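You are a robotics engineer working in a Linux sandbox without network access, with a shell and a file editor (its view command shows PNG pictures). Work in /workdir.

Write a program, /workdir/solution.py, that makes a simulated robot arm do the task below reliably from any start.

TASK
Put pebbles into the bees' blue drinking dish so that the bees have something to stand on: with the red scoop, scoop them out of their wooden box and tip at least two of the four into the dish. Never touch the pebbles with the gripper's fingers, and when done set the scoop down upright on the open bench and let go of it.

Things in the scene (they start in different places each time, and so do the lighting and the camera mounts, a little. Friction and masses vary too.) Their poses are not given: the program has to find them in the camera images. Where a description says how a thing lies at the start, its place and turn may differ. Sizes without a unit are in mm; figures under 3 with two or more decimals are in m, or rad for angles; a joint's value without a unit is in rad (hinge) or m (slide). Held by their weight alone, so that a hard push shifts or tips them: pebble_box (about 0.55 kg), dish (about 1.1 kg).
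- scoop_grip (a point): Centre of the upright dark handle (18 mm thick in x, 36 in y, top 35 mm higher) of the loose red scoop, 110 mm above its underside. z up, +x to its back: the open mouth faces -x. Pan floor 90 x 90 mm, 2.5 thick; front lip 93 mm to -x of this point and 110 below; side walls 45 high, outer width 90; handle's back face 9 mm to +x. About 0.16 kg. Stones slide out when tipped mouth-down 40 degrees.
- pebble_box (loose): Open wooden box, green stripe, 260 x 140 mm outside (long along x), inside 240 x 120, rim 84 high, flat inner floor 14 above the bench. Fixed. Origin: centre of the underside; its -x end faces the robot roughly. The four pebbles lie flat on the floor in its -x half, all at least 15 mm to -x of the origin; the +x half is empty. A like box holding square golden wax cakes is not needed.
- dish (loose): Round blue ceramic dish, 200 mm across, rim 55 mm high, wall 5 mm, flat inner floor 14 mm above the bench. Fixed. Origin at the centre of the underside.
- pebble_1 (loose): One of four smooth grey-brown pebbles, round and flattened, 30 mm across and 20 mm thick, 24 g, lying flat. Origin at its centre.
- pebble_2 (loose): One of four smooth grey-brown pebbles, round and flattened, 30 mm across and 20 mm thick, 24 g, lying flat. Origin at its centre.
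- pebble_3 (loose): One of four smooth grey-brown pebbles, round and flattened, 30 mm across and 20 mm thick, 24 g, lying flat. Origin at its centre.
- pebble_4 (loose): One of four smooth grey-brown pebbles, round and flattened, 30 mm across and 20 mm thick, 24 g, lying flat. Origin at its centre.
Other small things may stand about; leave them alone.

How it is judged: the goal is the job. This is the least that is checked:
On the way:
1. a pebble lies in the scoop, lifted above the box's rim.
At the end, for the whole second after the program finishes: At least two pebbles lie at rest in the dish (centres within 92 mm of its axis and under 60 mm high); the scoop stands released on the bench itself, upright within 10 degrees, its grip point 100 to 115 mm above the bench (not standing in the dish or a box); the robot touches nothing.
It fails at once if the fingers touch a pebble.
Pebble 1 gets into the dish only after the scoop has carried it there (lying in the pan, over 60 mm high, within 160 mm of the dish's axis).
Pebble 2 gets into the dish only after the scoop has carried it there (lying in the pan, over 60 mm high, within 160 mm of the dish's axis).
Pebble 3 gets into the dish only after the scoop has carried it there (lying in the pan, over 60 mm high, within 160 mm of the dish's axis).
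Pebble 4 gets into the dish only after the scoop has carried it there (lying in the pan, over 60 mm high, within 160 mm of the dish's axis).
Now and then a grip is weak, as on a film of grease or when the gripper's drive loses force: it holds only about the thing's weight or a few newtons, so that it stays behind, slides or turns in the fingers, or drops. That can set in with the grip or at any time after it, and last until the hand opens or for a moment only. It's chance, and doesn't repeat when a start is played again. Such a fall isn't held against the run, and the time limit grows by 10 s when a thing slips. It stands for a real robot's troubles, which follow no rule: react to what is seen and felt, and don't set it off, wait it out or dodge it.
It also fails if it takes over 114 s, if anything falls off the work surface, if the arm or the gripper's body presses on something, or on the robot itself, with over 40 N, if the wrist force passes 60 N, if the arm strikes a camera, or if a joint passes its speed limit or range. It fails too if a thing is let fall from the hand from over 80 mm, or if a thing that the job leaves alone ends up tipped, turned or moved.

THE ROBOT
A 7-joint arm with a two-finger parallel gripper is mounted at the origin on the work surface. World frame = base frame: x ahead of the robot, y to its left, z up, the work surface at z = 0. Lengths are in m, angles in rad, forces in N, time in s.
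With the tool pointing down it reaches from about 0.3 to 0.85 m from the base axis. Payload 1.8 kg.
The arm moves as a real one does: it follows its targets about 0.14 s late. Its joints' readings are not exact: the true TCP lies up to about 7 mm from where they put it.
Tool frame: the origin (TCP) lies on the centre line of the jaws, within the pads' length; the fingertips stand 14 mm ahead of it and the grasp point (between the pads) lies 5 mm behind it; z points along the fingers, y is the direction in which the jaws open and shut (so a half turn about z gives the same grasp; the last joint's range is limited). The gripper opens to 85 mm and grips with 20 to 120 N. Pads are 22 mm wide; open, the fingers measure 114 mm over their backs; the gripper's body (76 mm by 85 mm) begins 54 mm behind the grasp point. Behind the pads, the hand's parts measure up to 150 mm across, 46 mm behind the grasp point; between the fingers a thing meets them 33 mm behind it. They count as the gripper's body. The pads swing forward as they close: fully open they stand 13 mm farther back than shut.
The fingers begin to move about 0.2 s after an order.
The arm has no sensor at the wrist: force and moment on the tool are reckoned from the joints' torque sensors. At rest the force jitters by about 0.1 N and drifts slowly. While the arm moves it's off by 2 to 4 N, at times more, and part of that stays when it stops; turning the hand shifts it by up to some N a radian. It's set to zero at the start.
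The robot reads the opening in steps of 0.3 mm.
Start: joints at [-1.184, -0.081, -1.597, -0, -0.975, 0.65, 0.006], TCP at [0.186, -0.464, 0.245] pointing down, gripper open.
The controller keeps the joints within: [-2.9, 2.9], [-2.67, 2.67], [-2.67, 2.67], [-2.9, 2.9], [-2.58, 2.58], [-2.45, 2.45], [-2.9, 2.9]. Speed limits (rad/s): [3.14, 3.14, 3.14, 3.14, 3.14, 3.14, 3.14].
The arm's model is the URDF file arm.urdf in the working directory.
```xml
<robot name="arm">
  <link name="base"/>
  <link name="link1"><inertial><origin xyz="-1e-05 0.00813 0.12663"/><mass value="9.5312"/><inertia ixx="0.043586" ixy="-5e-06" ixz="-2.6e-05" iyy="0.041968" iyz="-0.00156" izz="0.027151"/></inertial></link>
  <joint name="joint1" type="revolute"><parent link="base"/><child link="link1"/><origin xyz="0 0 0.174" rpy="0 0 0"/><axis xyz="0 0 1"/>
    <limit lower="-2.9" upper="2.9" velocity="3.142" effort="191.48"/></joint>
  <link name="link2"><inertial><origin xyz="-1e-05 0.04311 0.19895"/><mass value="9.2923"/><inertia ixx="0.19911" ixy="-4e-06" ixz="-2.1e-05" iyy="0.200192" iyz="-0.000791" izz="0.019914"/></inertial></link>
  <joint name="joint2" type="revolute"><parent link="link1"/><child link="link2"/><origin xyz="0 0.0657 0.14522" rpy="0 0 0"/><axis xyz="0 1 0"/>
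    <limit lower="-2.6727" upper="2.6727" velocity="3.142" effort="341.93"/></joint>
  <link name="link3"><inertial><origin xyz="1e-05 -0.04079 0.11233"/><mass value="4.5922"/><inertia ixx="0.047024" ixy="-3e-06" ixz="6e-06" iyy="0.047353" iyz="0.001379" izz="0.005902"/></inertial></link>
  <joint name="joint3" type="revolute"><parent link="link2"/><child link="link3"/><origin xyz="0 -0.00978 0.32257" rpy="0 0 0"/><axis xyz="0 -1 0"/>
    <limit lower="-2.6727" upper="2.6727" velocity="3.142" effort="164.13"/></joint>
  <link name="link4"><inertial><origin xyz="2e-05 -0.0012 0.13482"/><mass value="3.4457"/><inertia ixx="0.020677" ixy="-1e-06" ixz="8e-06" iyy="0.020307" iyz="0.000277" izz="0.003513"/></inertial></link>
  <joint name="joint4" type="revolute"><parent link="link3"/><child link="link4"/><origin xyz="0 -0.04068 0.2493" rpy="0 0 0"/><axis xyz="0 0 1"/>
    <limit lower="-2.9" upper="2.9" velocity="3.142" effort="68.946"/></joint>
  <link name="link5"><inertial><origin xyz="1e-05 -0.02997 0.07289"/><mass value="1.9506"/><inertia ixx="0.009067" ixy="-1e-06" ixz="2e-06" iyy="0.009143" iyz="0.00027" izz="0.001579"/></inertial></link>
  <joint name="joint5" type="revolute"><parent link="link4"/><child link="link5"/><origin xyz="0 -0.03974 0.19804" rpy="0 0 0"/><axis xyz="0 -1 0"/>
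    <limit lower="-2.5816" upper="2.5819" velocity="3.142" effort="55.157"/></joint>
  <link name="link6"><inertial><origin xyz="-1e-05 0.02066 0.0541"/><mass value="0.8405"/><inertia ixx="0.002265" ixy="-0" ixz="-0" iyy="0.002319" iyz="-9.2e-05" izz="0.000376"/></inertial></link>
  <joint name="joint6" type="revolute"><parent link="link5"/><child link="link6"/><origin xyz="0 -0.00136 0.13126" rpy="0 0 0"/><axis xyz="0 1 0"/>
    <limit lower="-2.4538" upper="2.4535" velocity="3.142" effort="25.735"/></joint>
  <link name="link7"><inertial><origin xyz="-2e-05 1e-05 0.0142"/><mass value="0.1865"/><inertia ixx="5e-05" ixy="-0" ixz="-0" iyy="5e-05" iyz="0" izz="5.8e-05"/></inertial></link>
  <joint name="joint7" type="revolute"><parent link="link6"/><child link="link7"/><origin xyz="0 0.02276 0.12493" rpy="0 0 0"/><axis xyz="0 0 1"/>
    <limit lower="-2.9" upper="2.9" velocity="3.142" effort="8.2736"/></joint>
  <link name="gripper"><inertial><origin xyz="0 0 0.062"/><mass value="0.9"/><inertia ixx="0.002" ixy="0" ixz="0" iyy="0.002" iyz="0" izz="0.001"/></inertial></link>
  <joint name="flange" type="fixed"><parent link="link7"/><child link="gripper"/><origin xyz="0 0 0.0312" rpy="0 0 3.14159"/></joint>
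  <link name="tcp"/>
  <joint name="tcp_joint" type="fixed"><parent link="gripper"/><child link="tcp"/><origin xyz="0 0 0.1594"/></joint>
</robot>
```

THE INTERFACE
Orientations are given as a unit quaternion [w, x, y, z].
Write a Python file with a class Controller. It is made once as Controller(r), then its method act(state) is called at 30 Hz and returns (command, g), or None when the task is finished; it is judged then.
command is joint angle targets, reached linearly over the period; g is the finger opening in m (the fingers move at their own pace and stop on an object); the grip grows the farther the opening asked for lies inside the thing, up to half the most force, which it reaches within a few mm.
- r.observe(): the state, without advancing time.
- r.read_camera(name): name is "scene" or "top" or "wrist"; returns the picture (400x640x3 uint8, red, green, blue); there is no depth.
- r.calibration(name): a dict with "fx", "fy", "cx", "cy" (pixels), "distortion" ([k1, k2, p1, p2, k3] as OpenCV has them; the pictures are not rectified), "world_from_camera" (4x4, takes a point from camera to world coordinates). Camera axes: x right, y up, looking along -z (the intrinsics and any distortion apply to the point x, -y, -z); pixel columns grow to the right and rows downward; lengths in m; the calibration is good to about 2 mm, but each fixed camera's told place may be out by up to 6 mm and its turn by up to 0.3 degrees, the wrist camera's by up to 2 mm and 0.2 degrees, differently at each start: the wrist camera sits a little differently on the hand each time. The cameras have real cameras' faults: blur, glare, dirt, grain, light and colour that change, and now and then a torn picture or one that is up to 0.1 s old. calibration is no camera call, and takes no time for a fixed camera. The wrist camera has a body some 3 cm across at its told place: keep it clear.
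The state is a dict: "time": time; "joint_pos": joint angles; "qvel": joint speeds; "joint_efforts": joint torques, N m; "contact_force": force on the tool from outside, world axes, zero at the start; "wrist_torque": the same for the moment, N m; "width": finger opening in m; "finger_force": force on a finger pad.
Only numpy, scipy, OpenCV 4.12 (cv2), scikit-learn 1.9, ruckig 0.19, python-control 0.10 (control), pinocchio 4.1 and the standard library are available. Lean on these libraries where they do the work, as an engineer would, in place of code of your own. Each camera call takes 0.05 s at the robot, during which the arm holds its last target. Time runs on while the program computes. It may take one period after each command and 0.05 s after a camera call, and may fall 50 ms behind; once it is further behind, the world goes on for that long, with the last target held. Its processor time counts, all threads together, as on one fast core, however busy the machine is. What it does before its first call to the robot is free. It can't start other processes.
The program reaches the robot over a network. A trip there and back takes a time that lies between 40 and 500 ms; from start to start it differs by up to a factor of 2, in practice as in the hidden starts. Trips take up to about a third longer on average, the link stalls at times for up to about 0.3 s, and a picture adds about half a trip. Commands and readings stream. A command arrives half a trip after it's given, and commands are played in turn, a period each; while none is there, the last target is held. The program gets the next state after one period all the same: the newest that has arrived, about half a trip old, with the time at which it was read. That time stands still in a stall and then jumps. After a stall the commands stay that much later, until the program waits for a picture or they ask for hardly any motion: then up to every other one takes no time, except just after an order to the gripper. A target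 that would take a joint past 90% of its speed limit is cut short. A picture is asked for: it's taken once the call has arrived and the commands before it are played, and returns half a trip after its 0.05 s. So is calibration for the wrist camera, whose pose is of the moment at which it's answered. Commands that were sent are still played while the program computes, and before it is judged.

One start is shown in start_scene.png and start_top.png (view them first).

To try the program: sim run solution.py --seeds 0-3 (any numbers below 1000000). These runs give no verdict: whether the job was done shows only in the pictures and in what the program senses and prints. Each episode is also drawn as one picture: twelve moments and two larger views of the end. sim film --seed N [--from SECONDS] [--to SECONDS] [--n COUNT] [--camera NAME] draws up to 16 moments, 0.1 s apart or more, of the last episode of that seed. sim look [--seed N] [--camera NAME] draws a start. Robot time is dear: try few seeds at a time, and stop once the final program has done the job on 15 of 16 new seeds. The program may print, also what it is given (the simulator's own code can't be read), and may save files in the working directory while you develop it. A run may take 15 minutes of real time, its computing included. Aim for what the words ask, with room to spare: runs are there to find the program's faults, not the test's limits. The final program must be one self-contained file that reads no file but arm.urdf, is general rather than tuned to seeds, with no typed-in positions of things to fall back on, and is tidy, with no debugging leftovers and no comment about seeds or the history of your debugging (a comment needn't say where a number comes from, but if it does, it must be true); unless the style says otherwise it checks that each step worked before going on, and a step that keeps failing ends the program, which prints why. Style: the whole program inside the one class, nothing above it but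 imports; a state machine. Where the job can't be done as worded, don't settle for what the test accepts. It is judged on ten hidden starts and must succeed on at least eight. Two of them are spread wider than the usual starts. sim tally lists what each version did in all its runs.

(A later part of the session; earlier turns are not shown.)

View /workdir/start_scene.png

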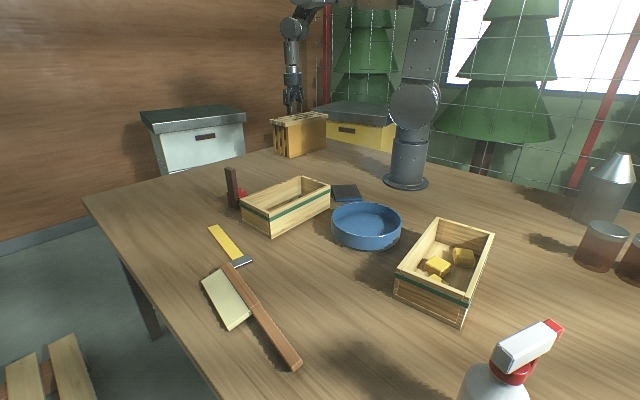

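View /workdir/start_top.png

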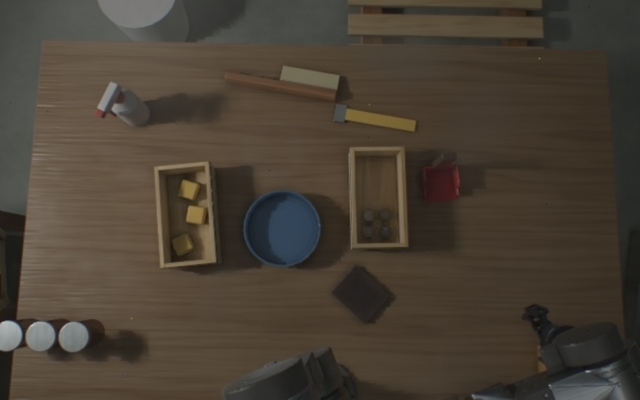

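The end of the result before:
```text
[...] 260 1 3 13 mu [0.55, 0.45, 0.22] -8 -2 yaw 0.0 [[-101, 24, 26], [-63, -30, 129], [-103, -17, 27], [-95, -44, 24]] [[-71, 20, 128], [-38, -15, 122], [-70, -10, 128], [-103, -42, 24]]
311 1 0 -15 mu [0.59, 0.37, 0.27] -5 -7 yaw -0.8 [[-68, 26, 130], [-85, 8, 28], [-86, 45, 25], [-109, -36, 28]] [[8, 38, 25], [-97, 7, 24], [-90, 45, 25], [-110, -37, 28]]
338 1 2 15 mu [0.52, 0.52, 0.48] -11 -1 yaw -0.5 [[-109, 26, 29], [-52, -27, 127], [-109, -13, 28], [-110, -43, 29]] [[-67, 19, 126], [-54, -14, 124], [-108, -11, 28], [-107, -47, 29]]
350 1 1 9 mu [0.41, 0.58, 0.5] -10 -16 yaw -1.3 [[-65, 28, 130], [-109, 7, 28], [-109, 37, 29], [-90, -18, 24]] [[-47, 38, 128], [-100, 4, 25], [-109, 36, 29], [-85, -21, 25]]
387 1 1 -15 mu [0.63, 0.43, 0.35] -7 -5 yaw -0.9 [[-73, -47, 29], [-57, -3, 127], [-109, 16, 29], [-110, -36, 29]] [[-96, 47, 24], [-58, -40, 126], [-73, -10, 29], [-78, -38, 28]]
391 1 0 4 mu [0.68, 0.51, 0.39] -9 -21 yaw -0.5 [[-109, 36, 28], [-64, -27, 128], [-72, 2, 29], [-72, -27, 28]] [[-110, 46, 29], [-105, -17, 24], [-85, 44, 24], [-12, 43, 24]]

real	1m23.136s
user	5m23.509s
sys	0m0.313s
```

```bash
cd /workdir && cat -n solution.py | sed -n 1,480p
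```

```bash
cd /workdir && cat -n solution.py | sed -n 480,960p
```

```text
     1	import itertools
     2	
     3	import cv2
     4	import numpy as np
     5	import pinocchio as pin
     6	import ruckig
     7	from scipy.optimize import differential_evolution
     8	from scipy.spatial.transform import Rotation
     9	
    10	
    11	class Controller:
    12	    """Scoops pebbles out of their box and tips them into the dish.
    13	
    14	    A state machine: each state_* method is a generator that yields once per control period and
    15	    returns the name of the next state. A RuntimeError means that a step has failed for good.
    16	    """
    17	
    18	    DT = 1 / 30
    19	    NEEDED = 2              # pebbles wanted in the dish
    20	    LAST_SWEEP = 78.        # s; no new work in the box is begun after this
    21	    LAST_SEARCH = 94.       # s; nor a new search for the scoop after this
    22	    FLOOR = .014            # inner floor of box and dish
    23	    WALL = .12              # box centre to the inside of an end wall
    24	    LIP = .093              # handle axis to the scoop's lip
    25	    GRIP_HEIGHT = .116      # TCP above the scoop's underside
    26	    CARRY_HEIGHT = .13      # lip above the bench
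    27	    OPEN = .065             # finger opening around the handle
    28	    ENTRY = .004            # where along the box the lip is lowered
    29	    BOX_PLAY = .004         # a box shifted further than this is put back
    30	    SWEEP_TIP, CARRY_TIP, POUR_TIP = .07, -.22, .9
    31	
    32	    # Solids as (low corner, high corner). The scoop's frame lies on its underside, below the grip point.
    33	    PAN = (((-.093, -.045, 0), (-.003, .045, .0025)),
    34	           ((-.086, -.045, 0), (-.066, -.042, .024)), ((-.086, .042, 0), (-.066, .045, .024)),
    35	           ((-.066, -.045, 0), (-.003, -.042, .045)), ((-.066, .042, 0), (-.003, .045, .045)),
    36	           ((-.006, -.045, 0), (-.003, .045, .045)))
    37	    SCOOP = PAN + (((-.009, -.018, .02), (.009, .018, .145)),)
    38	    PAN_CENTRE = np.array([-.045, 0, .018])
    39	
    40	    def __init__(self, r):
    41	        cv2.setNumThreads(1)
    42	        self.model = pin.buildModelFromUrdf('arm.urdf')
    43	        self.data = self.model.createData()
    44	        self.tcp = self.model.getFrameId('tcp')
    45	        self.edges = self.wireframe(self.SCOOP)
    46	        self.robot = r
    47	        self.sensed = r.observe()
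    48	        self.q = np.array(self.sensed['joint_pos'])
    49	        self.posture = self.q.copy()
    50	        self.opening = .085
    51	        self.lens = r.calibration('wrist')
    52	        self.mount = np.linalg.inv(self.fk(self.q)) @ self.lens['world_from_camera']
    53	        self.boxes = []         # candidates for the pebble box, likeliest first
    54	        self.box = self.dish = None
    55	        self.box_home = None    # where the box stood at the start
    56	        self.scoop = None       # where the scoop was last seen or put
    57	        self.home = None        # where it stood at the start: a free place on the bench
    58	        self.hold = None        # the scoop in the tool frame, while it is gripped
    59	        self.side = 1           # which side of the scoop (+y or -y) the wrist camera is on
    60	        self.view = None        # the latest wrist picture
    61	        self.lane = 0.          # offset across the box of the next sweep
    62	        self.pebbles = None     # those seen in the box, in its frame
    63	        self.loaded = self.delivered = 0
    64	        self.sweeps = 0         # since the dish was last counted
    65	        self.poured = self.pour_due = False
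    66	        self.failure = None
    67	        self.tries = {}
    68	        self.enter('survey')
    69	
    70	    def act(self, state):
    71	        self.sensed = state
    72	        if self.hold is not None and state['width'] < .01:
    73	            self.report('the scoop has left the fingers')
    74	            self.scoop, self.hold = self.fk(state['joint_pos']) @ self.hold, None
    75	            self.enter('search')
    76	        while self.state != 'done':
    77	            try:
    78	                next(self.steps)
    79	                return self.q.copy(), self.opening
    80	            except StopIteration as result:
    81	                self.enter(result.value)
    82	            except RuntimeError as error:
    83	                self.report(f'giving up: {error}')
    84	                tidy = self.hold is not None and self.failure is None
    85	                self.failure = error
    86	                self.enter('put_away' if tidy else 'done')
    87	        return None
    88	
    89	    def enter(self, state):
    90	        self.state = state
    91	        if state != 'done':
    92	            self.steps = getattr(self, 'state_' + state)()
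    93	
    94	    def report(self, text):
    95	        print(f"{self.sensed['time']:5.1f} s {self.state}: {text}")
    96	
    97	    def attempt(self, what, most):
    98	        """Counts a try at a step and gives up if there have been too many."""
    99	        self.tries[what] = self.tries.get(what, 0) + 1
   100	        if self.tries[what] > most:
   101	            raise RuntimeError(f'could not {what} in {most} tries')
   102	
   103	    def next_task(self):
   104	        if self.failure:
   105	            return 'put_away'
   106	        x, y = self.box_shift()
   107	        if max(-x, abs(y)) > self.BOX_PLAY and self.sensed['time'] < self.LAST_SWEEP:
   108	            return 'restore_box'
   109	        if self.delivered >= self.NEEDED:
   110	            return 'put_away'
   111	        return 'pour' if self.pour_due or self.loaded + self.delivered >= self.NEEDED else 'enter_box'
   112	
   113	    # ---- states
   114	
   115	    def state_survey(self):
   116	        """Finds everything roughly with the top camera."""
   117	        self.attempt('find the things on the bench', 4)
   118	        view = self.look_from_top()
   119	        self.boxes, self.scoop, self.dish = self.find_boxes(view), self.find_red(view), self.find_dish(view)
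   120	        if not self.boxes or self.scoop is None or self.dish is None:
   121	            yield from self.wait(.5)
   122	            return 'survey'
   123	        yield from self.rise(.28)
   124	        return 'inspect_box'
   125	
   126	    def state_inspect_box(self):
   127	        """Measures the box from close by and makes sure that it is the one with the pebbles."""
   128	        self.attempt('see the pebbles in a box', 3)
   129	        for which, box in enumerate(self.boxes):
   130	            self.side = self.choose_side(box)
   131	            for shift in (0, .05):
   132	                yield from self.travel(box @ self.pose(-shift, (shift / 2 - .03) * self.side, .23) @ self.hand_down())
   133	                view = yield from self.look()
   134	                fitted, quality = self.fit_box(view, box, .025)
   135	                if quality > .45 and len(self.pebbles_in_box(view, fitted)) >= 2:
   136	                    self.box = self.boxes[which] = fitted
   137	                    self.box_home = fitted.copy()
   138	                    return 'locate_scoop'
   139	        yield from self.park()
   140	        return 'survey'
   141	
   142	    def state_locate_scoop(self):
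   143	        """Measures the standing scoop with the wrist camera."""
   144	        self.attempt('make out the scoop', 8)
   145	        scoop = yield from self.sight_scoop()
   146	        if scoop is None:
   147	            return 'search'
   148	        self.scoop = scoop
   149	        if self.home is None:
   150	            self.home = scoop
   151	        return 'verify' if self.next_task() == 'put_away' and self.ground(scoop) == 0 else 'grasp'
   152	
   153	    def state_grasp(self):
   154	        """Takes the handle by its broad faces and checks that the scoop comes along."""
   155	        self.attempt('get a firm grip on the scoop', 5)
   156	        self.side = self.choose_side(self.scoop, self.box, self.home)
   157	        grip = self.pose(z=self.GRIP_HEIGHT) @ self.hand_down()
   158	        self.opening = self.OPEN
   159	        yield from self.travel(self.scoop @ self.pose(z=.065) @ grip)
   160	        yield from self.move(self.scoop @ grip, .15)
   161	        yield from self.close()
   162	        view = yield from self.look()
   163	        if not .015 < view['width'] < .021 or self.grip_is_weak():
   164	            self.report(f"poor grip: {view['width'] * 1000:.0f} mm wide, {self.sensed['finger_force']:.0f} N")
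   165	            yield from self.release()
   166	            return 'locate_scoop'
   167	        scoop = view['hand'] @ np.linalg.inv(grip)
   168	        scoop, _ = self.align(scoop, (.004, .004, 0, 0, 0, .015), self.scoop_score(view, scoop, 4))
   169	        self.hold = np.linalg.inv(view['hand']) @ scoop
   170	        yield from self.move(self.pose(z=.025) @ self.fk(self.q), .1)
   171	        if not (yield from self.check_hold()):
   172	            return 'regrip'
   173	        return self.next_task()
   174	
   175	    def state_enter_box(self):
   176	        """Lowers the scoop into the empty end of the box until its lip feels the floor."""
   177	        self.attempt('scoop up enough pebbles', 6)
   178	        if self.sensed['time'] > self.LAST_SWEEP:
   179	            raise RuntimeError('no time left for another sweep')
   180	        yield from self.carry(self.box @ self.pose(-.055, 0, self.CARRY_HEIGHT))
   181	        if not self.track_box((yield from self.look())):
   182	            return 'enter_box' if (yield from self.check_hold()) else 'regrip'
   183	        yield from self.move_lip(self.box @ self.pose(self.ENTRY, 0, self.CARRY_HEIGHT, tip=self.SWEEP_TIP), .2)
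   184	        if not (yield from self.check_hold()):
   185	            return 'regrip'
   186	        self.pebbles = self.pebbles_in_box(self.view, self.box)
   187	        if len(self.pebbles) == 0 and self.sweeps:
   188	            return 'pour'
   189	        self.lane = self.choose_lane(self.pebbles[:, 1])
   190	        yield from self.move_lip(self.in_box(self.ENTRY, .008), .15)
   191	        floor = yield from self.touch_down(.014)
   192	        if floor is None or abs(floor - self.FLOOR) > .0065 or self.grip_is_weak():
   193	            self.report('the lip did not meet the floor firmly where it should')
   194	            yield from self.check_hold()
   195	            return 'regrip'
   196	        self.hold = self.hold @ self.pose(z=self.FLOOR - floor)
   197	        return 'sweep'
   198	
   199	    def state_sweep(self):
   200	        """Drives the lip under the pebbles against the end wall and tips the scoop back."""
   201	        # A brisk sweep gives loose pebbles no time to spread; a row at the wall needs time to sort itself.
   202	        at_wall = (self.sweeps or self.poured) and (self.pebbles[:, 0] < -.088).all()
   203	        self.sweeps += 1
   204	        # Glare can hide a load, so after two sweeps the pan is emptied whatever it seems to hold.
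   205	        self.pour_due = self.sweeps >= 2
   206	        yield from self.move_lip(self.in_box(self.ENTRY), .02)
   207	        yield from self.move_lip(self.in_box(-self.WALL + .001), .08 if at_wall else .3, push=1.5)
   208	        yield from self.catch_up()
   209	        yield from self.wait(.15)
   210	        # The arm springs forward when the floor's friction lets go, so the lip backs off the wall first.
   211	        yield from self.move_lip(self.in_box(-self.WALL + .013, .003, .02), .04)
   212	        yield from self.move_lip(self.in_box(-self.WALL + .013, .03, self.CARRY_TIP), .06, .4)
   213	        return 'inspect_load'
   214	
   215	    def state_inspect_load(self):
   216	        """Looks at the grip, the load and the box from low in the box."""
   217	        yield from self.move_lip(self.in_box(-self.WALL + .03, .04, self.CARRY_TIP), .12)
   218	        firm = yield from self.check_hold()
   219	        self.track_box(self.view)
   220	        shift = np.linalg.norm(self.box_shift())
   221	        self.report(f'{self.loaded} pebbles in the pan, the box is {shift * 1000:.0f} mm from its place')
   222	        return self.next_task() if firm else 'regrip'
   223	
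   224	    def state_restore_box(self):
   225	        """Nudges the box back to its place from inside, with the back of the handle and a side of the pan."""
   226	        def level(x, y):
   227	            return self.box_home @ self.pose(x, y, self.FLOOR + .025)
   228	
   229	        self.attempt('put the box back in its place', 6)
   230	        self.lane = 0.
   231	        if self.lip(self.q)[2, 3] > .085 or not self.over_box():
   232	            yield from self.carry(self.box @ self.pose(-.055, 0, self.CARRY_HEIGHT))
   233	            if not (yield from self.check_hold()):
   234	                return 'regrip'
   235	            if not self.track_box(self.view):
   236	                return 'restore_box'
   237	            yield from self.move_lip(self.in_box(-.055, .04, 0), .15)
   238	        x, y = self.box_shift()
   239	        if x < -self.BOX_PLAY / 2:
   240	            contact = self.WALL - self.LIP - .009
   241	            yield from self.move_lip(level(contact + x - .008, y), .15)
   242	            yield from self.move_lip(level(contact, y), .03)
   243	            yield from self.wait(.5)
   244	            x = 0.
   245	        if abs(y) > self.BOX_PLAY:
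   246	            yield from self.move_lip(level(x - .045, y), .15)
   247	            yield from self.move_lip(level(x - .045, -np.sign(y) * .015), .03)
   248	            yield from self.wait(.5)
   249	            yield from self.move_lip(level(x - .045, 0), .05)
   250	            y = 0.
   251	        self.box[:] = self.box_home @ self.pose(x, y)
   252	        return 'inspect_load'
   253	
   254	    def state_pour(self):
   255	        """Tips the scoop low over the dish and counts what lies in it."""
   256	        self.attempt('tip the pebbles into the dish', 4)
   257	        dish = self.dish_frame()
   258	        yield from self.carry(dish @ self.pose(.015, 0, self.CARRY_HEIGHT, tip=self.CARRY_TIP))
   259	        if not (yield from self.check_hold()):
   260	            return 'regrip'
   261	        self.poured = self.pour_due = True
   262	        yield from self.move_lip(dish @ self.pose(.015, 0, .062, tip=.2), .15, .7)
   263	        yield from self.move_lip(dish @ self.pose(.015, 0, .036, tip=self.POUR_TIP), .1, .6)
   264	        yield from self.wait(.6)
   265	        yield from self.move_lip(dish @ self.pose(.06, 0, self.CARRY_HEIGHT, tip=.2), .15, .8)
   266	        firm = yield from self.check_hold()
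   267	        self.delivered = self.pebbles_in_dish(self.view)
   268	        if self.delivered < self.NEEDED:
   269	            yield from self.move_lip(dish @ self.pose(.085, -.03 * self.side, self.CARRY_HEIGHT, tip=.1), .15)
   270	            self.delivered = self.pebbles_in_dish((yield from self.look()))
   271	        self.sweeps, self.pour_due = 0, False
   272	        self.report(f'{self.delivered} pebbles in the dish, {self.loaded} in the pan')
   273	        return self.next_task() if firm else 'regrip'
   274	
   275	    def state_put_away(self):
   276	        """Stands the scoop on the bench where it was found."""
   277	        self.attempt('stand the scoop on the bench', 4)
   278	        place = self.home @ self.pose(-self.LIP)
   279	        yield from self.carry(self.pose(z=self.CARRY_HEIGHT) @ place)
   280	        yield from self.check_hold()
   281	        yield from self.set_down(place)
   282	        return 'verify'
   283	
   284	    def state_verify(self):
   285	        """Looks whether the scoop stands upright on the bench."""
   286	        scoop = yield from self.sight_scoop()
   287	        if scoop is None or self.ground(scoop) > 0:
   288	            return 'search'
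   289	        self.report(f'failed: {self.failure}' if self.failure else
   290	                    f'done: {self.delivered} pebbles in the dish, the scoop stands on the bench')
   291	        return 'done'
   292	
   293	    def state_regrip(self):
   294	        """Stands a slipping scoop on the nearest free, flat place in order to take it afresh."""
   295	        lip = self.lip(self.q)
   296	        places = [self.home @ self.pose(-self.LIP), self.box @ self.pose(self.ENTRY, 0, self.FLOOR)]
   297	        if not self.poured:
   298	            places.append(self.dish_frame() @ self.pose(-.05, 0, self.FLOOR))
   299	        place = min(places, key=lambda T: np.linalg.norm(T[:2, 3] - lip[:2, 3]))
   300	        if place is places[0] and self.next_task() == 'put_away':
   301	            return 'put_away'
   302	        way = np.linspace(lip[:3, 3], place[:3, 3], 100)
   303	        if lip[2, 3] > .085 or self.skyline(way).max() > place[2, 3]:
   304	            yield from self.carry(self.pose(z=self.CARRY_HEIGHT - place[2, 3]) @ place)
   305	            yield from self.check_hold()
   306	        yield from self.set_down(place)
   307	        return 'locate_scoop'
   308	
   309	    def state_search(self):
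   310	        """Finds a scoop that is not where it was expected, however it has come to rest."""
   311	        self.attempt('find the scoop and stand it up', 4)
   312	        if self.sensed['time'] > self.LAST_SEARCH:
   313	            raise RuntimeError('no time left to look for the scoop')
   314	        yield from self.park()
   315	        guess = self.find_red(self.look_from_top())
   316	        if guess is None:
   317	            return 'search'
   318	        views = []
   319	        self.side = self.choose_side(guess)
   320	        for x, y in ((-.09, -.05), (-.01, 0.)):
   321	            yield from self.travel(guess @ self.pose(x, y * self.side, .28) @ self.hand_down())
   322	            views.append((yield from self.look()))
   323	        scoop, quality = self.fit_anyhow(views, self.apply(guess, self.PAN_CENTRE))
   324	        lean = np.arccos(np.clip(scoop[2, 2], -1, 1))
   325	        if quality < 1.15:
   326	            return 'search'
   327	        self.report(f'found the scoop, leaning {np.degrees(lean):.0f} degrees')
   328	        self.scoop = scoop
   329	        standing = lean < .08 and abs(scoop[2, 3] - self.ground(scoop)) < .008
   330	        return 'locate_scoop' if standing or self.home is None else 'rescue'
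   331	
   332	    def state_rescue(self):
   333	        """Picks up a fallen or leaning scoop and stands it on the bench."""
   334	        grip, opening = self.choose_rescue_grip()
   335	        self.opening = opening
   336	        yield from self.travel(self.pose(z=.12) @ self.scoop @ grip @ self.pose(z=-.06))
   337	        yield from self.move(self.scoop @ grip @ self.pose(z=-.06), .2)
   338	        yield from self.move(self.scoop @ grip, .08)
   339	        yield from self.close()
   340	        yield from self.wait(.3)
   341	        if self.sensed['width'] < .015:
   342	            self.report('missed the handle')
   343	            yield from self.release()
   344	            return 'search'
   345	        self.hold = np.linalg.inv(grip)
   346	        yield from self.rise(max(.27, self.fk(self.q)[2, 3] + .1), .1)
   347	        yield from self.travel(self.pose(z=.15) @ self.home @ grip, .55)
   348	        view = yield from self.look()
   349	        scoop, quality = self.fit_scoop(view, view['hand'] @ self.hold, (.008, .008, .01, .15, .15, .1))
   350	        if quality > 1.2:
   351	            self.hold = np.linalg.inv(view['hand']) @ scoop
   352	        yield from self.set_down(self.home @ self.pose(-self.LIP), .015)
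   353	        return 'verify' if self.next_task() == 'put_away' else 'locate_scoop'
   354	
   355	    # ---- handling the scoop
   356	
   357	    def hand_down(self):
   358	        """The tool pointing down, its jaws along x and its camera towards self.side in y."""
   359	        T = np.eye(4)
   360	        T[:3, :3] = [[0, self.side, 0], [self.side, 0, 0], [0, 0, -1]]
   361	        return T
   362	
   363	    def choose_side(self, *placements):
   364	        """The camera sees the pan best from +y; it goes to -y if the last joint's range demands it."""
   365	        def strain(side):
   366	            return max(abs(self.wrap(np.arctan2(T[1, 3], T[0, 3]) - self.heading(T) - side * np.pi / 2))
   367	                       for T in placements)
   368	        return 1 if strain(1) < max(2.65, strain(-1)) else -1
   369	
   370	    def hand_points(self, opening):
   371	        """Points, in the tool frame, on the outline of the fingers, the gripper's body and the camera."""
   372	        inner, outer = opening / 2, opening / 2 + .014
   373	        lines = (((.011, inner, .012), (.011, outer, .012)), ((.014, outer, .01), (.014, .075, -.05)),
   374	                 ((.038, 0, -.06), (.038, .043, -.06)), ((.038, .043, -.06), (.038, .043, -.16)))
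   375	        points, _ = self.along([np.multiply(line, (x, y, 1)) for line in lines for x in (1, -1) for y in (1, -1)], .005)
   376	        return np.vstack([points, self.mount[:3, 3] + self.corners(((-.025,) * 3, (.025,) * 3))])
   377	
   378	    def choose_rescue_grip(self):
   379	        """The most upright grip on the fallen scoop's handle that is in reach and clear of bench and rims."""
   380	        options = []
   381	        # Jaws on either pair of faces, the hand slanted about the jaws' axis, at a place along the handle and a depth.
   382	        for quarter, slant, height, shallow in itertools.product(range(4), np.arange(-1.25, 1.3, .25),
   383	                                                                 (.118, .128, .1, .082), (0, .006, .011)):
   384	            opening, half_breadth = (.062, .009) if quarter % 2 else (.045, .018)
   385	            sin, cos = abs(np.sin(slant)) + 1e-9, np.cos(slant)
   386	            if min((.145 - height) * cos + half_breadth * sin, (.03 * cos + half_breadth) / sin) - shallow > .033:
   387	                continue    # the handle would meet the palm
   388	            grip = self.pose(z=height, yaw=quarter * np.pi / 2) @ self.hand_down()
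   389	            grip = grip @ self.pose(tip=slant) @ self.pose(z=-shallow)
   390	            tilt = np.arccos(np.clip(-(self.scoop @ grip)[2, 2], -1, 1))
   391	            if tilt > 1.1:
   392	                continue
   393	            hand = self.hand_points(opening)
   394	            points = np.vstack([self.apply(T @ grip @ self.pose(z=-back), hand)
   395	                                for T in (self.scoop, self.home) for back in (0, .03, .06)])
   396	            if (points[:, 2] > self.skyline(points) + .002).all():
   397	                cost = tilt ** 2 + slant ** 2 + .3 * (quarter % 2) + 10 * abs(height - .118) + 40 * shallow
   398	                options.append((cost, grip, opening))
   399	        for _, grip, opening in sorted(options, key=lambda option: option[0]):
   400	            try:
   401	                for T in (self.scoop, self.pose(z=.17) @ self.scoop, self.home, self.pose(z=.15) @ self.home):
   402	                    self.joints_for(T @ grip)
   403	                return grip, opening
   404	            except RuntimeError:
   405	                continue
   406	        raise RuntimeError('the scoop has fallen where its handle cannot be gripped')
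   407	
   408	    def skyline(self, points):
   409	        """The height of bench, floors and (slightly widened) rims under the points."""
   410	        radius = np.linalg.norm(points[:, :2] - self.dish, axis=1)
   411	        height = np.select([radius < .085, radius < .11], [self.FLOOR, .055])
   412	        for box in self.boxes:
   413	            beyond = (abs(self.apply(np.linalg.inv(box), points)[:, :2]) - (.12, .06)).max(1)
   414	            height = np.maximum(height, np.select([beyond < -.005, beyond < .015], [self.FLOOR, .084]))
   415	        return height
   416	
   417	    def in_box(self, x, z=0., tip=SWEEP_TIP):
   418	        """A placement of the lip in the sweep's lane, z above the floor of the box."""
   419	        return self.box @ self.pose(x, self.lane, self.FLOOR + z, tip=tip)
   420	
   421	    def over_box(self):
   422	        x, y, _ = self.apply(np.linalg.inv(self.box) @ self.fk(self.q) @ self.hold, self.PAN_CENTRE)
   423	        return abs(x) < self.WALL and abs(y) < .06
   424	
   425	    def box_shift(self):
   426	        """How far the box lies from where it stood, along and across itself."""
   427	        return (np.linalg.inv(self.box_home) @ self.box)[:2, 3]
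   428	
   429	    def dish_frame(self):
   430	        """The scoop pours across the arm's reach, which keeps the tilted wrist clear of the base."""
   431	        return self.pose(*self.dish, yaw=np.arctan2(self.dish[1], self.dish[0]) - 1.3 * self.side)
   432	
   433	    def ground(self, scoop):
   434	        """The height of what lies under the middle of the pan."""
   435	        return self.skyline(self.apply(scoop, [self.PAN_CENTRE]))[0]
   436	
   437	    def choose_lane(self, across):
   438	        """The offset across the box that has most pebbles before the mouth and fewest before its side walls."""
   439	        lanes = np.linspace(-.012, .012, 25)
   440	        off = abs(across - lanes[:, None])
   441	        caught, jamming = np.clip((.036 - off) / .009, 0, 1), np.clip(1 - abs(off - .0435) / .015, 0, 1)
   442	        return lanes[np.argmax((caught - 1.5 * jamming).sum(1) - 10 * abs(lanes))]
   443	
   444	    def grip_is_weak(self):
   445	        return self.sensed['finger_force'] < 35
   446	
   447	    def lip(self, q):
   448	        return self.fk(q) @ self.hold @ self.pose(-self.LIP)
   449	
   450	    def move_lip(self, T, speed, turn=.6, push=.6):
   451	        yield from self.move(T, speed, turn, push, self.hold @ self.pose(-self.LIP))
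   452	
   453	    def carry(self, T):
   454	        """Lifts the scoop clear of the rims and brings its lip to T."""
   455	        lip = self.lip(self.q)
   456	        if lip[2, 3] < self.CARRY_HEIGHT - .01:
   457	            yield from self.move_lip(self.pose(z=self.CARRY_HEIGHT - lip[2, 3]) @ lip, .2)
   458	        yield from self.travel(T @ np.linalg.inv(self.hold @ self.pose(-self.LIP)), .55)
   459	
   460	    def touch_down(self, depth):
   461	        """Lowers the scoop by up to depth until it bears on something; returns the lip's height there."""
   462	        yield from self.catch_up()
   463	        start, rest = self.fk(self.q), self.sensed['contact_force'][2]
   464	        lowered = 0.
   465	        for _ in range(round((depth / .003 + 1) / self.DT)):
   466	            if self.sensed['contact_force'][2] - rest > 4:
   467	                return self.lip(self.sensed['joint_pos'])[2, 3]
   468	            # The readings come late, so the target is kept on a short leash.
   469	            reached = start[2, 3] - self.fk(self.sensed['joint_pos'])[2, 3]
   470	            lowered = min(lowered + .007 * self.DT, max(lowered, reached + .003), depth)
   471	            self.q = self.ik(self.pose(z=-lowered) @ start, self.q)
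   472	            yield
   473	        return None
   474	
   475	    def set_down(self, place, doubt=.008):
   476	        """Stands the scoop with its lip at place and lets go; its height in the hand is known to within doubt."""
   477	        yield from self.move_lip(self.pose(z=doubt) @ place, .15)
   478	        height = yield from self.touch_down(2 * doubt)
   479	        if height is None:
   480	            self.report('no support felt under the scoop')
```

```text
   480	            self.report('no support felt under the scoop')
   481	        else:
   482	            yield from self.move_lip(self.pose(z=height - place[2, 3]) @ place, .02)
   483	        self.scoop = place @ self.pose(self.LIP)
   484	        yield from self.release()
   485	
   486	    def close(self):
   487	        self.opening = 0.
   488	        yield from self.wait(.7)
   489	        yield from self.wait(1.5, lambda: self.sensed['finger_force'] > 5 or self.sensed['width'] < .01)
   490	
   491	    def release(self):
   492	        self.hold, self.opening = None, self.OPEN
   493	        yield from self.wait(.4)
   494	        yield from self.wait(2., lambda: self.sensed['width'] > self.OPEN - .015)
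   495	        yield from self.move(self.fk(self.q) @ self.pose(z=-.075), .2)
   496	
   497	    def check_hold(self):
   498	        """Looks at the scoop in the hand and counts its load. False if it has slipped or the grip is weak."""
   499	        for _ in range(2):
   500	            view = yield from self.look()
   501	            expected = view['hand'] @ self.hold
   502	            scoop, quality = self.align(expected, (.0015, .002, .003, .02, 0, 0),
   503	                                        self.scoop_score(view, expected, 4), (0, 0, .11), 15)
   504	            other, other_quality = self.fit_scoop(view, expected @ self.pose(z=-.012),
   505	                                                  (.003, .014, .026, .35, 0, 0))
   506	            pan = self.corners(self.PAN[0])
   507	            shift = np.linalg.norm(self.apply(other, pan) - self.apply(expected, pan), axis=1).max()
   508	            slipped = other_quality > quality + .2 and shift > .006
   509	            if not slipped and quality > .7:
   510	                break
   511	        if slipped:
   512	            self.report(f'the scoop has slipped by {shift * 1000:.0f} mm')
   513	            scoop, self.hold = other, np.linalg.inv(view['hand']) @ other
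   514	        elif self.grip_is_weak():
   515	            self.report('the grip has gone weak')
   516	        self.loaded = len(self.find_pebbles(view, scoop @ self.pose(-.052, 0, .0125), .036, .032))
   517	        return not slipped and not self.grip_is_weak()
   518	
   519	    # ---- motion
   520	
   521	    def fk(self, q):
   522	        pin.framesForwardKinematics(self.model, self.data, np.asarray(q, float))
   523	        return self.data.oMf[self.tcp].homogeneous.copy()
   524	
   525	    def ik(self, T, q):
   526	        """Joint angles near q for the tool pose T; the spare freedom keeps the arm near its first posture."""
   527	        weights = np.array([0, 1, 1, 1, 1, 1, 0])
   528	        for n in range(200):
   529	            now = self.fk(q)
   530	            error = np.r_[T[:3, 3] - now[:3, 3], pin.log3(T[:3, :3] @ now[:3, :3].T)]
   531	            J = pin.computeFrameJacobian(self.model, self.data, q, self.tcp, pin.LOCAL_WORLD_ALIGNED)
   532	            spare = np.linalg.svd(J)[2][-1]
   533	            step = J.T @ np.linalg.solve(J @ J.T + 1e-5 * np.eye(6), error)
   534	            step += .4 * .97 ** n * spare * (spare @ (weights * (self.posture - q)))
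   535	            q = q + step * min(1, .2 / (abs(step).max() + 1e-12))
   536	            if abs(step).max() < 2e-5:
   537	                break
   538	        if np.linalg.norm(error) > 1e-3 or (abs(q) > self.model.upperPositionLimit - .03).any():
   539	            raise RuntimeError(f'the arm cannot reach {T[:3, 3].round(3)}')
   540	        return q
   541	
   542	    def progress(self, rate, push):
   543	        """A jerk-limited rise from 0 to 1, one value per period, within the given rate and acceleration."""
   544	        goal = ruckig.InputParameter(1)
   545	        goal.target_position = [1.]
   546	        rate, push = min(rate, 20), min(push, 100)
   547	        goal.max_velocity, goal.max_acceleration, goal.max_jerk = [rate], [push], [8 * push]
   548	        path = ruckig.Trajectory(1)
   549	        ruckig.Ruckig(1).calculate(goal, path)
   550	        n = int(np.ceil(path.duration / self.DT))
   551	        return [path.at_time(path.duration * (i + 1) / n)[0][0] for i in range(n)]
   552	
   553	    def move(self, T, speed, turn=.8, push=.6, tool=np.eye(4)):
   554	        """Moves a frame fixed to the hand (tool) in a straight line to T."""
   555	        start, back = self.fk(self.q) @ tool, np.linalg.inv(tool)
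   556	        shift, twist = T[:3, 3] - start[:3, 3], pin.log3(start[:3, :3].T @ T[:3, :3])
   557	        length, angle = np.linalg.norm(shift) + 1e-9, np.linalg.norm(twist) + 1e-9
   558	        for u in self.progress(min(speed / length, turn / angle), min(push / length, 2 / angle)):
   559	            way = pin.SE3(start[:3, :3] @ pin.exp3(u * twist), start[:3, 3] + u * shift).homogeneous
   560	            self.q = self.ik(way @ back, self.q)
   561	            yield
   562	
   563	    def joints_for(self, T):
   564	        seed = self.posture.copy()
   565	        seed[0] = np.arctan2(T[1, 3], T[0, 3])
   566	        upright = Rotation.align_vectors([0, 0, -1], T[:3, 2])[0].as_matrix() @ T[:3, :3]
   567	        seed[6] = self.wrap(seed[0] - self.heading(upright))
   568	        return self.ik(T, seed)
   569	
   570	    def travel(self, T, speed=1.):
   571	        """Swings the hand to T in joint space, above everything on the bench; speed is the first joint's."""
   572	        start, change = self.q, self.joints_for(T) - self.q
   573	        span = abs(change * [1, 1.2, 1, .7, .7, .7, .5]).max() + 1e-9
   574	        for u in self.progress(speed / span, 2 * speed / span):
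   575	            self.q = start + u * change
   576	            yield
   577	
   578	    def park(self):
   579	        """Takes the empty hand out of the top camera's view."""
   580	        yield from self.rise(.3)
   581	        self.opening = .085
   582	        yield from self.travel(self.pose(z=.05) @ self.fk(self.posture))
   583	        yield from self.wait(.2)
   584	
   585	    def rise(self, height, speed=.25):
   586	        T = self.fk(self.q)
   587	        if T[2, 3] < height - .002:
   588	            yield from self.move(self.pose(z=height - T[2, 3]) @ T, speed)
   589	
   590	    def wait(self, seconds, until=lambda: False):
   591	        for _ in range(round(seconds / self.DT)):
   592	            if until():
   593	                return
   594	            yield
   595	
   596	    def catch_up(self):
   597	        """Waits until the readings show the arm at rest near its target."""
   598	        def arrived():
   599	            miss = self.fk(self.sensed['joint_pos'])[:3, 3] - self.fk(self.q)[:3, 3]
   600	            return np.linalg.norm(miss) < .015 and abs(miss[2]) < .002 and abs(self.sensed['qvel']).max() < .015
   601	        yield from self.wait(.2)
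   602	        yield from self.wait(1.2, arrived)
   603	
   604	    # ---- looking
   605	
   606	    def look(self):
   607	        """A wrist picture with the arm at rest."""
   608	        yield from self.wait(.3)
   609	        image = self.robot.read_camera('wrist')
   610	        self.sensed = self.robot.observe()
   611	        hand = self.fk(self.sensed['joint_pos'])
   612	        self.view = dict(self.lens, image=image, hand=hand, width=self.sensed['width'],
   613	                         world_from_camera=hand @ self.mount)
   614	        return self.view
   615	
   616	    def look_from_top(self):
   617	        """The median of three pictures, which removes a torn one."""
   618	        image = np.median([self.robot.read_camera('top') for _ in range(3)], axis=0).astype(np.uint8)
   619	        return dict(self.robot.calibration('top'), image=image)
   620	
   621	    def sight_scoop(self):
   622	        """The placement of the scoop standing upright near where it is expected, or None."""
   623	        self.side = self.choose_side(self.scoop, self.box)
   624	        yield from self.rise(self.scoop[2, 3] + .19)
   625	        for x, y, least in ((-.02, -.05, 1.2), (-.05, -.02, .9)):
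   626	            yield from self.travel(self.scoop @ self.pose(x, y * self.side, .21) @ self.hand_down())
   627	            view = yield from self.look()
   628	            scoop, quality = self.fit_standing(view, self.scoop)
   629	            if quality > least:
   630	                return scoop
   631	        self.report('the scoop is not standing where it was expected')
   632	        return None
   633	
   634	    def track_box(self, view):
   635	        """Follows the box, which a sweep may shove. Both its ends must be in view, or its place along x is a guess."""
   636	        box, quality = self.fit_box(view, self.box, .04, view['hand'] @ self.hold)
   637	        if quality > .45:
   638	            self.box[:] = box   # in place, as self.boxes holds the same array
   639	        else:
   640	            self.report('the rim of the box cannot be made out')
   641	        return quality > .45
   642	
   643	    def pebbles_in_box(self, view, box):
   644	        """The pebbles in the box's near half, in the box's frame."""
   645	        pebbles = self.find_pebbles(view, box @ self.pose(-.06, 0, self.FLOOR + .01), .05, .048, .26)
   646	        return self.apply(np.linalg.inv(box), pebbles)
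   647	
   648	    def pebbles_in_dish(self, view):
   649	        pebbles = self.find_pebbles(view, self.pose(*self.dish, self.FLOOR + .01), .09, .09)
   650	        in_pan = self.blocked(view, pebbles, view['hand'] @ self.hold, self.PAN)
   651	        return int(np.sum((np.linalg.norm(pebbles[:, :2] - self.dish, axis=1) < .095) & ~in_pan))
   652	
   653	    def workspace(self, view, height, step, yaw=0.):
   654	        """The picture resampled on a level plane in front of the robot, and which cells are within reach."""
   655	        image, points = self.rectify(view, self.pose(.5, 0, height, yaw), .55, .65, step)
   656	        radius = np.hypot(points[..., 0], points[..., 1])
   657	        return image, points, (radius > .25) & (radius < .85) & (points[..., 0] > .2)
   658	
   659	    def find_boxes(self, view):
   660	        """Bright rectangular rims of the box's size, the one with the least yellow contents first."""
   661	        step, found = .003, []
   662	        for yaw in np.radians(np.arange(-60, 61, 4)):
   663	            image, points, reach = self.workspace(view, .084, step, yaw)
   664	            light, sides = self.log_colour(cv2.cvtColor(image, cv2.COLOR_RGB2GRAY), .7), []
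   665	            for axis, offset, length in ((1, .065, .24), (0, .125, .12)):
   666	                a, b = (np.clip(light - np.roll(light, k, axis), -.15, .15) for k in (3, -3))
   667	                cells = round(length / step) | 1
   668	                line = cv2.blur(np.minimum(a, b) + (a + b) / 2, (1, cells) if axis else (cells, 1))
   669	                sides += [np.roll(line, k * round(offset / step), axis) for k in (1, -1)]
   670	            score = (np.mean(sides, 0) + np.min(sides, 0)) * reach
   671	            for _ in range(2):
   672	                _, peak, _, (column, row) = cv2.minMaxLoc(score)
   673	                found.append((peak, self.pose(*points[row, column, :2], yaw=yaw)))
   674	                cv2.circle(score, (column, row), round(.135 / step), 0, -1)
   675	        boxes = []
   676	        for peak, T in sorted(found, key=lambda item: -item[0]):
   677	            if peak > .04 and all(np.linalg.norm(T[:2, 3] - other[:2, 3]) > .135 for other in boxes):
   678	                boxes.append(T)
   679	
   680	        def yellowness(T):
   681	            r, g, b = cv2.split(self.log_colour(self.rectify(view, T @ self.pose(z=.03), .11, .045, step)[0], 1.2))
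   682	            return np.percentile((r + g) / 2 - b, [6, 50, 92]).sum()
   683	        return sorted(boxes[:2], key=yellowness)
   684	
   685	    def find_red(self, view):
   686	        """A first guess at the scoop's placement, from the reddest patch of its size."""
   687	        image, points, reach = self.workspace(view, .025, .003)
   688	        _, peak, _, (column, row) = cv2.minMaxLoc(cv2.blur(self.redness(image), (29, 29)) * reach)
   689	        return self.pose(*points[row, column, :2]) @ self.pose(.048) if peak > .25 else None
   690	
   691	    def find_dish(self, view):
   692	        image, points, reach = self.workspace(view, .04, .003)
   693	        r, _, b = cv2.split(self.log_colour(image))
   694	        blue = b - r - np.median((b - r)[reach])
   695	        blue = np.clip(2 * blue / max(np.percentile(blue[reach], 98.5), .15) - .5, 0, 1)
   696	        disc = cv2.getStructuringElement(cv2.MORPH_ELLIPSE, (69, 69)).astype(np.float32)
   697	        _, peak, _, (column, row) = cv2.minMaxLoc(cv2.filter2D(blue, -1, disc / disc.sum()) * reach)
   698	        return points[row, column, :2] if peak > .4 else None
   699	
   700	    def fit_standing(self, view, guess):
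   701	        """Fits an upright scoop near the guess."""
   702	        guess = self.pose(*guess[:2, 3], self.ground(guess), self.heading(guess))
   703	        return self.fit_scoop(view, guess, (.03, .03, 0, 0, 0, .8), self.PAN_CENTRE)
   704	
   705	    def fit_anyhow(self, views, near):
   706	        """Fits a scoop in any attitude, its pan near the given point, by thinning out a field of guesses."""
   707	        def redness_at(placements):
   708	            points = placements[:, None, :3, 3]
   709	            return sum(self.sample(red, self.project(view, points))[:, 0] for view, red in zip(views, reds))
   710	
   711	        def improve(T, slack, span, rounds):
   712	            scores = [self.scoop_score(view, T, span) for view in views]
   713	            return self.align(T, slack, lambda P: np.mean([score(P) for score in scores], 0), self.PAN_CENTRE, rounds)
   714	
   715	        reds = [cv2.GaussianBlur(self.redness(view['image']), (0, 0), 25) for view in views]
   716	        centre, _ = self.align(self.pose(*near[:2], .07), (.05, .05, .05, 0, 0, 0), redness_at)
   717	        attitudes = [(0, pitch) for pitch in (0, .6, 1.2, 1.7, -.7, -1.4, -2.1)]
   718	        attitudes += [(roll, 0) for roll in (.6, 1.2, 1.8, -.6, -1.2, -1.8)]
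   719	        field = []
   720	        for roll, pitch in attitudes:
   721	            for yaw in np.arange(12) * np.pi / 6:
   722	                T = centre.copy()
   723	                T[:3, :3] = Rotation.from_euler('ZYX', [yaw, pitch, roll]).as_matrix()
   724	                field.append((T @ self.pose(*-self.PAN_CENTRE), 0))
   725	        for keep, shift, turn, span, rounds in ((len(field), .015, .25, 14, 3), (32, .02, .3, 10, 12),
   726	                                                (12, .02, .3, 8, 25), (5, .01, .15, 6, 30), (2, .004, .06, 4, 30)):
   727	            field = [improve(T, (shift,) * 3 + (turn,) * 3, span, rounds) for T, _ in field[:keep]]
   728	            field.sort(key=lambda fit: -fit[1])
   729	        return field[0]
   730	
   731	    # ---- geometry
   732	
   733	    @staticmethod
   734	    def pose(x=0., y=0., z=0., yaw=0., tip=0.):
   735	        """A placement; a positive tip turns the -x side (the scoop's mouth) down."""
   736	        T = np.eye(4)
   737	        T[:3, :3] = Rotation.from_euler('ZY', [yaw, -tip]).as_matrix()
   738	        T[:3, 3] = x, y, z
   739	        return T
   740	
   741	    @staticmethod
   742	    def heading(T):
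   743	        return np.arctan2(T[1, 0], T[0, 0])
   744	
   745	    @staticmethod
   746	    def wrap(angle):
   747	        return (angle + np.pi) % (2 * np.pi) - np.pi
   748	
   749	    @staticmethod
   750	    def apply(T, points):
   751	        return np.asarray(points) @ T[..., :3, :3].swapaxes(-1, -2) + (T[:3, 3] if T.ndim == 2 else T[:, None, :3, 3])
   752	
   753	    @staticmethod
   754	    def corners(solid):
   755	        return np.array([[solid[i][0], solid[j][1], solid[k][2]] for i in (0, 1) for j in (0, 1) for k in (0, 1)])
   756	
   757	    @staticmethod
   758	    def along(segments, step):
   759	        """Evenly spaced points on line segments, and their directions."""
   760	        points, tangents = [], []
   761	        for a, b in np.array(segments, float):
   762	            length = np.linalg.norm(b - a)
   763	            n = round(length / step)
   764	            points += [a + (b - a) * (i + .5) / n for i in range(n)]
   765	            tangents += [(b - a) / length] * n
   766	        return np.array(points), np.array(tangents)
   767	
   768	    def wireframe(self, solids):
   769	        """Points on the convex edges of a union of solids, and the edges' directions."""
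   770	        points, tangents = self.along([(c[i], c[i | bit]) for c in map(self.corners, solids)
   771	                                       for bit in (1, 2, 4) for i in range(8) if not i & bit], .005)
   772	        low, high = np.array(solids).transpose(1, 0, 2)
   773	        probes = points[:, None, None] + self.corners(((-.0004,) * 3, (.0004,) * 3))[:, None]
   774	        convex = ((probes > low) & (probes < high)).all(3).any(2).sum(1) <= 2
   775	        return points[convex], tangents[convex]
   776	
   777	    def blocked(self, view, points, T, solids):
   778	        """Which world points are hidden from the camera by solids placed at T."""
   779	        inverse = np.linalg.inv(T)
   780	        eye = self.apply(inverse, view['world_from_camera'][:3, 3])
   781	        rays = self.apply(inverse, points) - eye + 1e-9
   782	        low, high = np.array(solids).transpose(1, 0, 2)
   783	        a, b = (low + .0003 - eye) / rays[..., None, :], (high - .0003 - eye) / rays[..., None, :]
   784	        enter, leave = np.minimum(a, b).max(-1), np.maximum(a, b).min(-1)
   785	        return ((enter < leave) & (enter < 1) & (leave > 0)).any(-1)
   786	
   787	    def visible(self, view, points):
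   788	        """Which world points lie in the picture and clear of the fingers."""
   789	        pixels = self.project(view, points)
   790	        seen = ((pixels > 4) & (pixels < np.array(view['image'].shape[1::-1]) - 5)).all(-1)
   791	        gap = view['width'] / 2
   792	        fingers = [((-x, min(s * gap, s * y), z0), (x, max(s * gap, s * y), z1)) for s in (1, -1)
   793	                   for x, y, z0, z1 in ((.012, gap + .013, -.03, .016), (.014, .07, -.1, -.031))]
   794	        return seen & ~self.blocked(view, points, view['hand'], fingers)
   795	
   796	    # ---- pictures
   797	
   798	    @staticmethod
   799	    def project(view, points):
   800	        T = view['world_from_camera']
   801	        p = (points - T[:3, 3]) @ T[:3, :3]
   802	        x, y = -p[..., 0] / p[..., 2], p[..., 1] / p[..., 2]
   803	        k1, k2, p1, p2, k3 = view['distortion']
   804	        r2 = x * x + y * y
   805	        gain = 1 + r2 * (k1 + r2 * (k2 + r2 * k3))
   806	        u = x * gain + 2 * p1 * x * y + p2 * (r2 + 2 * x * x)
   807	        v = y * gain + 2 * p2 * x * y + p1 * (r2 + 2 * y * y)
   808	        return np.stack([u * view['fx'] + view['cx'], v * view['fy'] + view['cy']], -1)
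   809	
   810	    @staticmethod
   811	    def sample(image, pixels):
   812	        return cv2.remap(image, pixels.astype(np.float32), None, cv2.INTER_LINEAR, borderMode=cv2.BORDER_REPLICATE)
   813	
   814	    @staticmethod
   815	    def log_colour(image, blur=.8):
   816	        return np.log(cv2.GaussianBlur(image.astype(np.float32), (0, 0), blur) + 12)
   817	
   818	    def redness(self, image):
   819	        """Near 1 on the scoop's red and near 0 on wood, whatever the exposure."""
   820	        r, g, b = cv2.split(self.log_colour(image))
   821	        red = r + .7 * np.minimum(r, b) - 1.7 * g
   822	        return np.tanh(np.maximum(red - np.median(red[g >= np.percentile(g, 30)]), 0) / .35)
   823	
   824	    def rectify(self, view, T, half_x, half_y, step):
   825	        """The picture resampled on the xy plane of T (rows along x), and each cell's world point."""
   826	        x, y = np.meshgrid(np.arange(-half_x, half_x + step / 2, step),
   827	                           np.arange(-half_y, half_y + step / 2, step), indexing='ij')
   828	        points = self.apply(T, np.dstack([x, y, 0 * x]))
   829	        return self.sample(view['image'], self.project(view, points)), points
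   830	
   831	    def edge_pixels(self, view, T, points, tangents):
   832	        """Where edge points fall in the picture, and the edges' normals there."""
   833	        pixels = self.project(view, self.apply(T, points))
   834	        t = self.project(view, self.apply(T, points + tangents * .001)) - pixels
   835	        return pixels, t[..., ::-1] * [1, -1] / (np.hypot(t[..., :1], t[..., 1:]) + 1e-9)
   836	
   837	    def align(self, T, slack, score, pivot=(0, 0, 0), rounds=30):
   838	        """The best-scoring placement within slack (shifts, then turns about the pivot) of T, and its score."""
   839	        slack = np.array(slack, float)
   840	        free = slack > 0
   841	
   842	        def placed(x):
   843	            twist = np.zeros((x.shape[1], 6))
   844	            twist[:, free] = x.T
   845	            D = np.tile(np.eye(4), (len(twist), 1, 1))
   846	            D[:, :3, :3] = Rotation.from_rotvec(twist[:, 3:]).as_matrix()
   847	            D[:, :3, 3] = twist[:, :3] + pivot - D[:, :3, :3] @ np.array(pivot)
   848	            return T @ D
   849	
   850	        best = differential_evolution(lambda x: -score(placed(x)), [(-s, s) for s in slack[free]], x0=0 * slack[free],
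   851	                                      vectorized=True, updating='deferred', maxiter=rounds, popsize=16, tol=.002,
   852	                                      mutation=(.3, .9), recombination=.8, polish=False, rng=0)
   853	        return placed(best.x[:, None])[0], -best.fun
   854	
   855	    def scoop_score(self, view, T, span):
   856	        """Scores placements near T by the red outline (sampled span pixels to each side) and by all edges in view."""
   857	        points, tangents = self.edges
   858	        world = self.apply(T, points)
   859	        seen = np.flatnonzero(self.visible(view, world) & ~self.blocked(view, world, T, self.SCOOP))
   860	        seen = seen[np.unique(np.round(self.project(view, world[seen]) / 3), axis=0, return_index=True)[1]]
   861	        points, tangents = points[seen], tangents[seen]
   862	        if len(points) < 20:
   863	            return lambda placements: np.zeros(len(placements))
   864	        mask = np.zeros(view['image'].shape[:2], np.float32)
   865	        for solid in self.SCOOP:
   866	            hull = cv2.convexHull(np.int32(self.project(view, self.apply(T, self.corners(solid))) * 16))
   867	            cv2.fillConvexPoly(mask, hull, 1 if solid in self.PAN else .5, shift=4)
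   868	        pixels, n = self.edge_pixels(view, T, points, tangents)
   869	        side = np.trunc(np.subtract(*self.sample(mask, np.stack([pixels + 1.5 * n, pixels - 1.5 * n]))) * 1.2)
   870	        # A side wall seen from outside at a grazing angle mirrors the bench and does not look red.
   871	        eye = self.apply(np.linalg.inv(T), view['world_from_camera'][:3, 3])
   872	        mirror = (.045 < abs(eye[1]) < .15) & (points[:, 1] * np.sign(eye[1]) > .044)
   873	        rim = (side != 0) & ~mirror
   874	        if 'red' not in view:
   875	            colour = self.log_colour(view['image'])
   876	            gx, gy = cv2.Sobel(colour, -1, 1, 0), cv2.Sobel(colour, -1, 0, 1)
   877	            tensor = np.dstack([(gx * gx).sum(2), (gx * gy).sum(2), (gy * gy).sum(2)])
   878	            energy = tensor[..., 0] + tensor[..., 2]
   879	            view['edges'] = tensor / (cv2.GaussianBlur(energy, (0, 0), 2) + 4 * np.median(energy) + .01)[..., None]
   880	            view['red'] = self.redness(view['image'])
   881	
   882	        def score(placements):
   883	            pixels, n = self.edge_pixels(view, placements, points, tangents)
   884	            xx, xy, yy = cv2.split(self.sample(view['edges'], pixels))
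   885	            across = (xx - yy) * (n[..., 0] ** 2 - n[..., 1] ** 2) + 4 * xy * n[..., 0] * n[..., 1]
   886	            total = 2 * np.tanh(across).mean(1)
   887	            if rim.any():
   888	                p, inward = pixels[:, rim], n[:, rim] * side[rim, None]
   889	                total += np.mean([self.sample(view['red'], p + k * inward) - self.sample(view['red'], p - k * inward)
   890	                                  for k in (span / 3, span)], (0, 2))
   891	            return total
   892	        return score
   893	
   894	    def fit_scoop(self, view, T, slack, pivot=(0, 0, .11)):
   895	        """Aligns the scoop's model, coarsely and then finely; a good fit scores well over 1."""
   896	        T, _ = self.align(T, slack, self.scoop_score(view, T, 12), pivot, 20)
   897	        fine = np.minimum(slack, (.004, .004, .006, .04, .04, .08))
   898	        return self.align(T, fine, self.scoop_score(view, T, 4), pivot)
   899	
   900	    def fit_box(self, view, T, slack, held=None):
   901	        """Aligns the box's bright rim and rates it by the worse of ends and sides; a held scoop may hide some."""
   902	        loop = np.array([(1, 1), (-1, 1), (-1, -1), (1, -1), (1, 1)])
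   903	        outer, inner = (np.c_[ring, np.full(5, .084)] for ring in (loop * (.13, .07), loop[::-1] * (.12, .06)))
   904	        points, tangents = self.along([*zip(outer, outer[1:]), *zip(inner, inner[1:])], .01)
   905	        seen = self.visible(view, self.apply(T, points))
   906	        if held is not None:
   907	            seen &= ~self.blocked(view, self.apply(T, points), held, self.SCOOP)
   908	        points, tangents = points[seen], tangents[seen]
   909	        end = abs(tangents[:, 1]) > .5
   910	        if min(end.sum(), (~end).sum()) < 10:
   911	            return T, 0.
   912	        light = self.log_colour(view['image']).mean(2)
   913	
   914	        def scores(placements):
   915	            pixels, n = self.edge_pixels(view, placements, points, tangents)
   916	            rise = np.mean([np.tanh((self.sample(light, pixels + k * n) - self.sample(light, pixels - k * n)) / .15)
   917	                            for k in (1.2, 5)], 0)
   918	            return np.array([rise[:, end].mean(1), rise[:, ~end].mean(1)])
   919	
   920	        # The ends fix x and the sides fix y and the heading, so each has a full scan of its own.
   921	        across = np.array([T @ self.pose(0, y, 0, yaw) for y in np.arange(-slack, slack, .002)
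   922	                           for yaw in np.arange(-4 * slack, 4 * slack, .02)])
   923	        T = across[scores(across)[1].argmax()]
   924	        lengthwise = np.array([T @ self.pose(x) for x in np.arange(-slack, slack, .001)])
   925	        T = lengthwise[scores(lengthwise)[0].argmax()]
   926	        T, _ = self.align(T, (.003, .003, 0, 0, 0, .025), lambda placements: scores(placements).sum(0))
   927	        return T, scores(T[None]).min()
   928	
   929	    def find_pebbles(self, view, T, half_x, half_y, least=.32):
   930	        """World centres of the pebble-sized discs on the plane of T that lack their background's colour."""
   931	        def shifted(layer, radius):
   932	            offset = np.float32([[1, 0, -c * radius / step], [0, 1, -s * radius / step]])
   933	            return cv2.warpAffine(layer, offset, layer.shape[::-1])
   934	
   935	        step, margin = .00125, .02
   936	        image, points = self.rectify(view, T, half_x + margin, half_y + margin, step)
   937	        colour = self.log_colour(image)
   938	        tint = colour - colour.mean(2, keepdims=True)
   939	        background = np.median(tint, (0, 1))
   940	        chroma = tint @ background / (np.linalg.norm(background) + 1e-6)
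   941	        gx, gy = cv2.Sobel(colour, -1, 1, 0), cv2.Sobel(colour, -1, 0, 1)
   942	        floor = .1 + 1.5 * np.median(np.sqrt((gx * gx + gy * gy).sum(2)))
   943	        rings, duller = [], []
   944	        for angle in np.linspace(0, 2 * np.pi, 24, endpoint=False):
   945	            c, s = np.float32([np.cos(angle), np.sin(angle)])
   946	            radial, around = np.linalg.norm(c * gx + s * gy, axis=2), np.linalg.norm(c * gy - s * gx, axis=2)
   947	            edge = (radial - around) / (radial + around + floor)
   948	            rings.append(np.maximum(shifted(edge, .0138), shifted(edge, .0152)))
   949	            duller.append(np.tanh((shifted(chroma, .018) - shifted(chroma, .010)) / .07))
   950	        score = np.mean(rings, 0) * np.clip(np.mean(duller, 0) * 2.5, 0, 1)
   951	        border = round(margin / step)
   952	        score, points = score[border:-border, border:-border].copy(), points[border:-border, border:-border]
   953	        found = []
   954	        for _ in range(4):
   955	            _, peak, _, (column, row) = cv2.minMaxLoc(score)
   956	            if peak < least:
   957	                break
   958	            found.append(points[row, column])
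   959	            cv2.circle(score, (column, row), round(.021 / step), 0, -1)
   960	        return np.reshape(found, (-1, 3))
```

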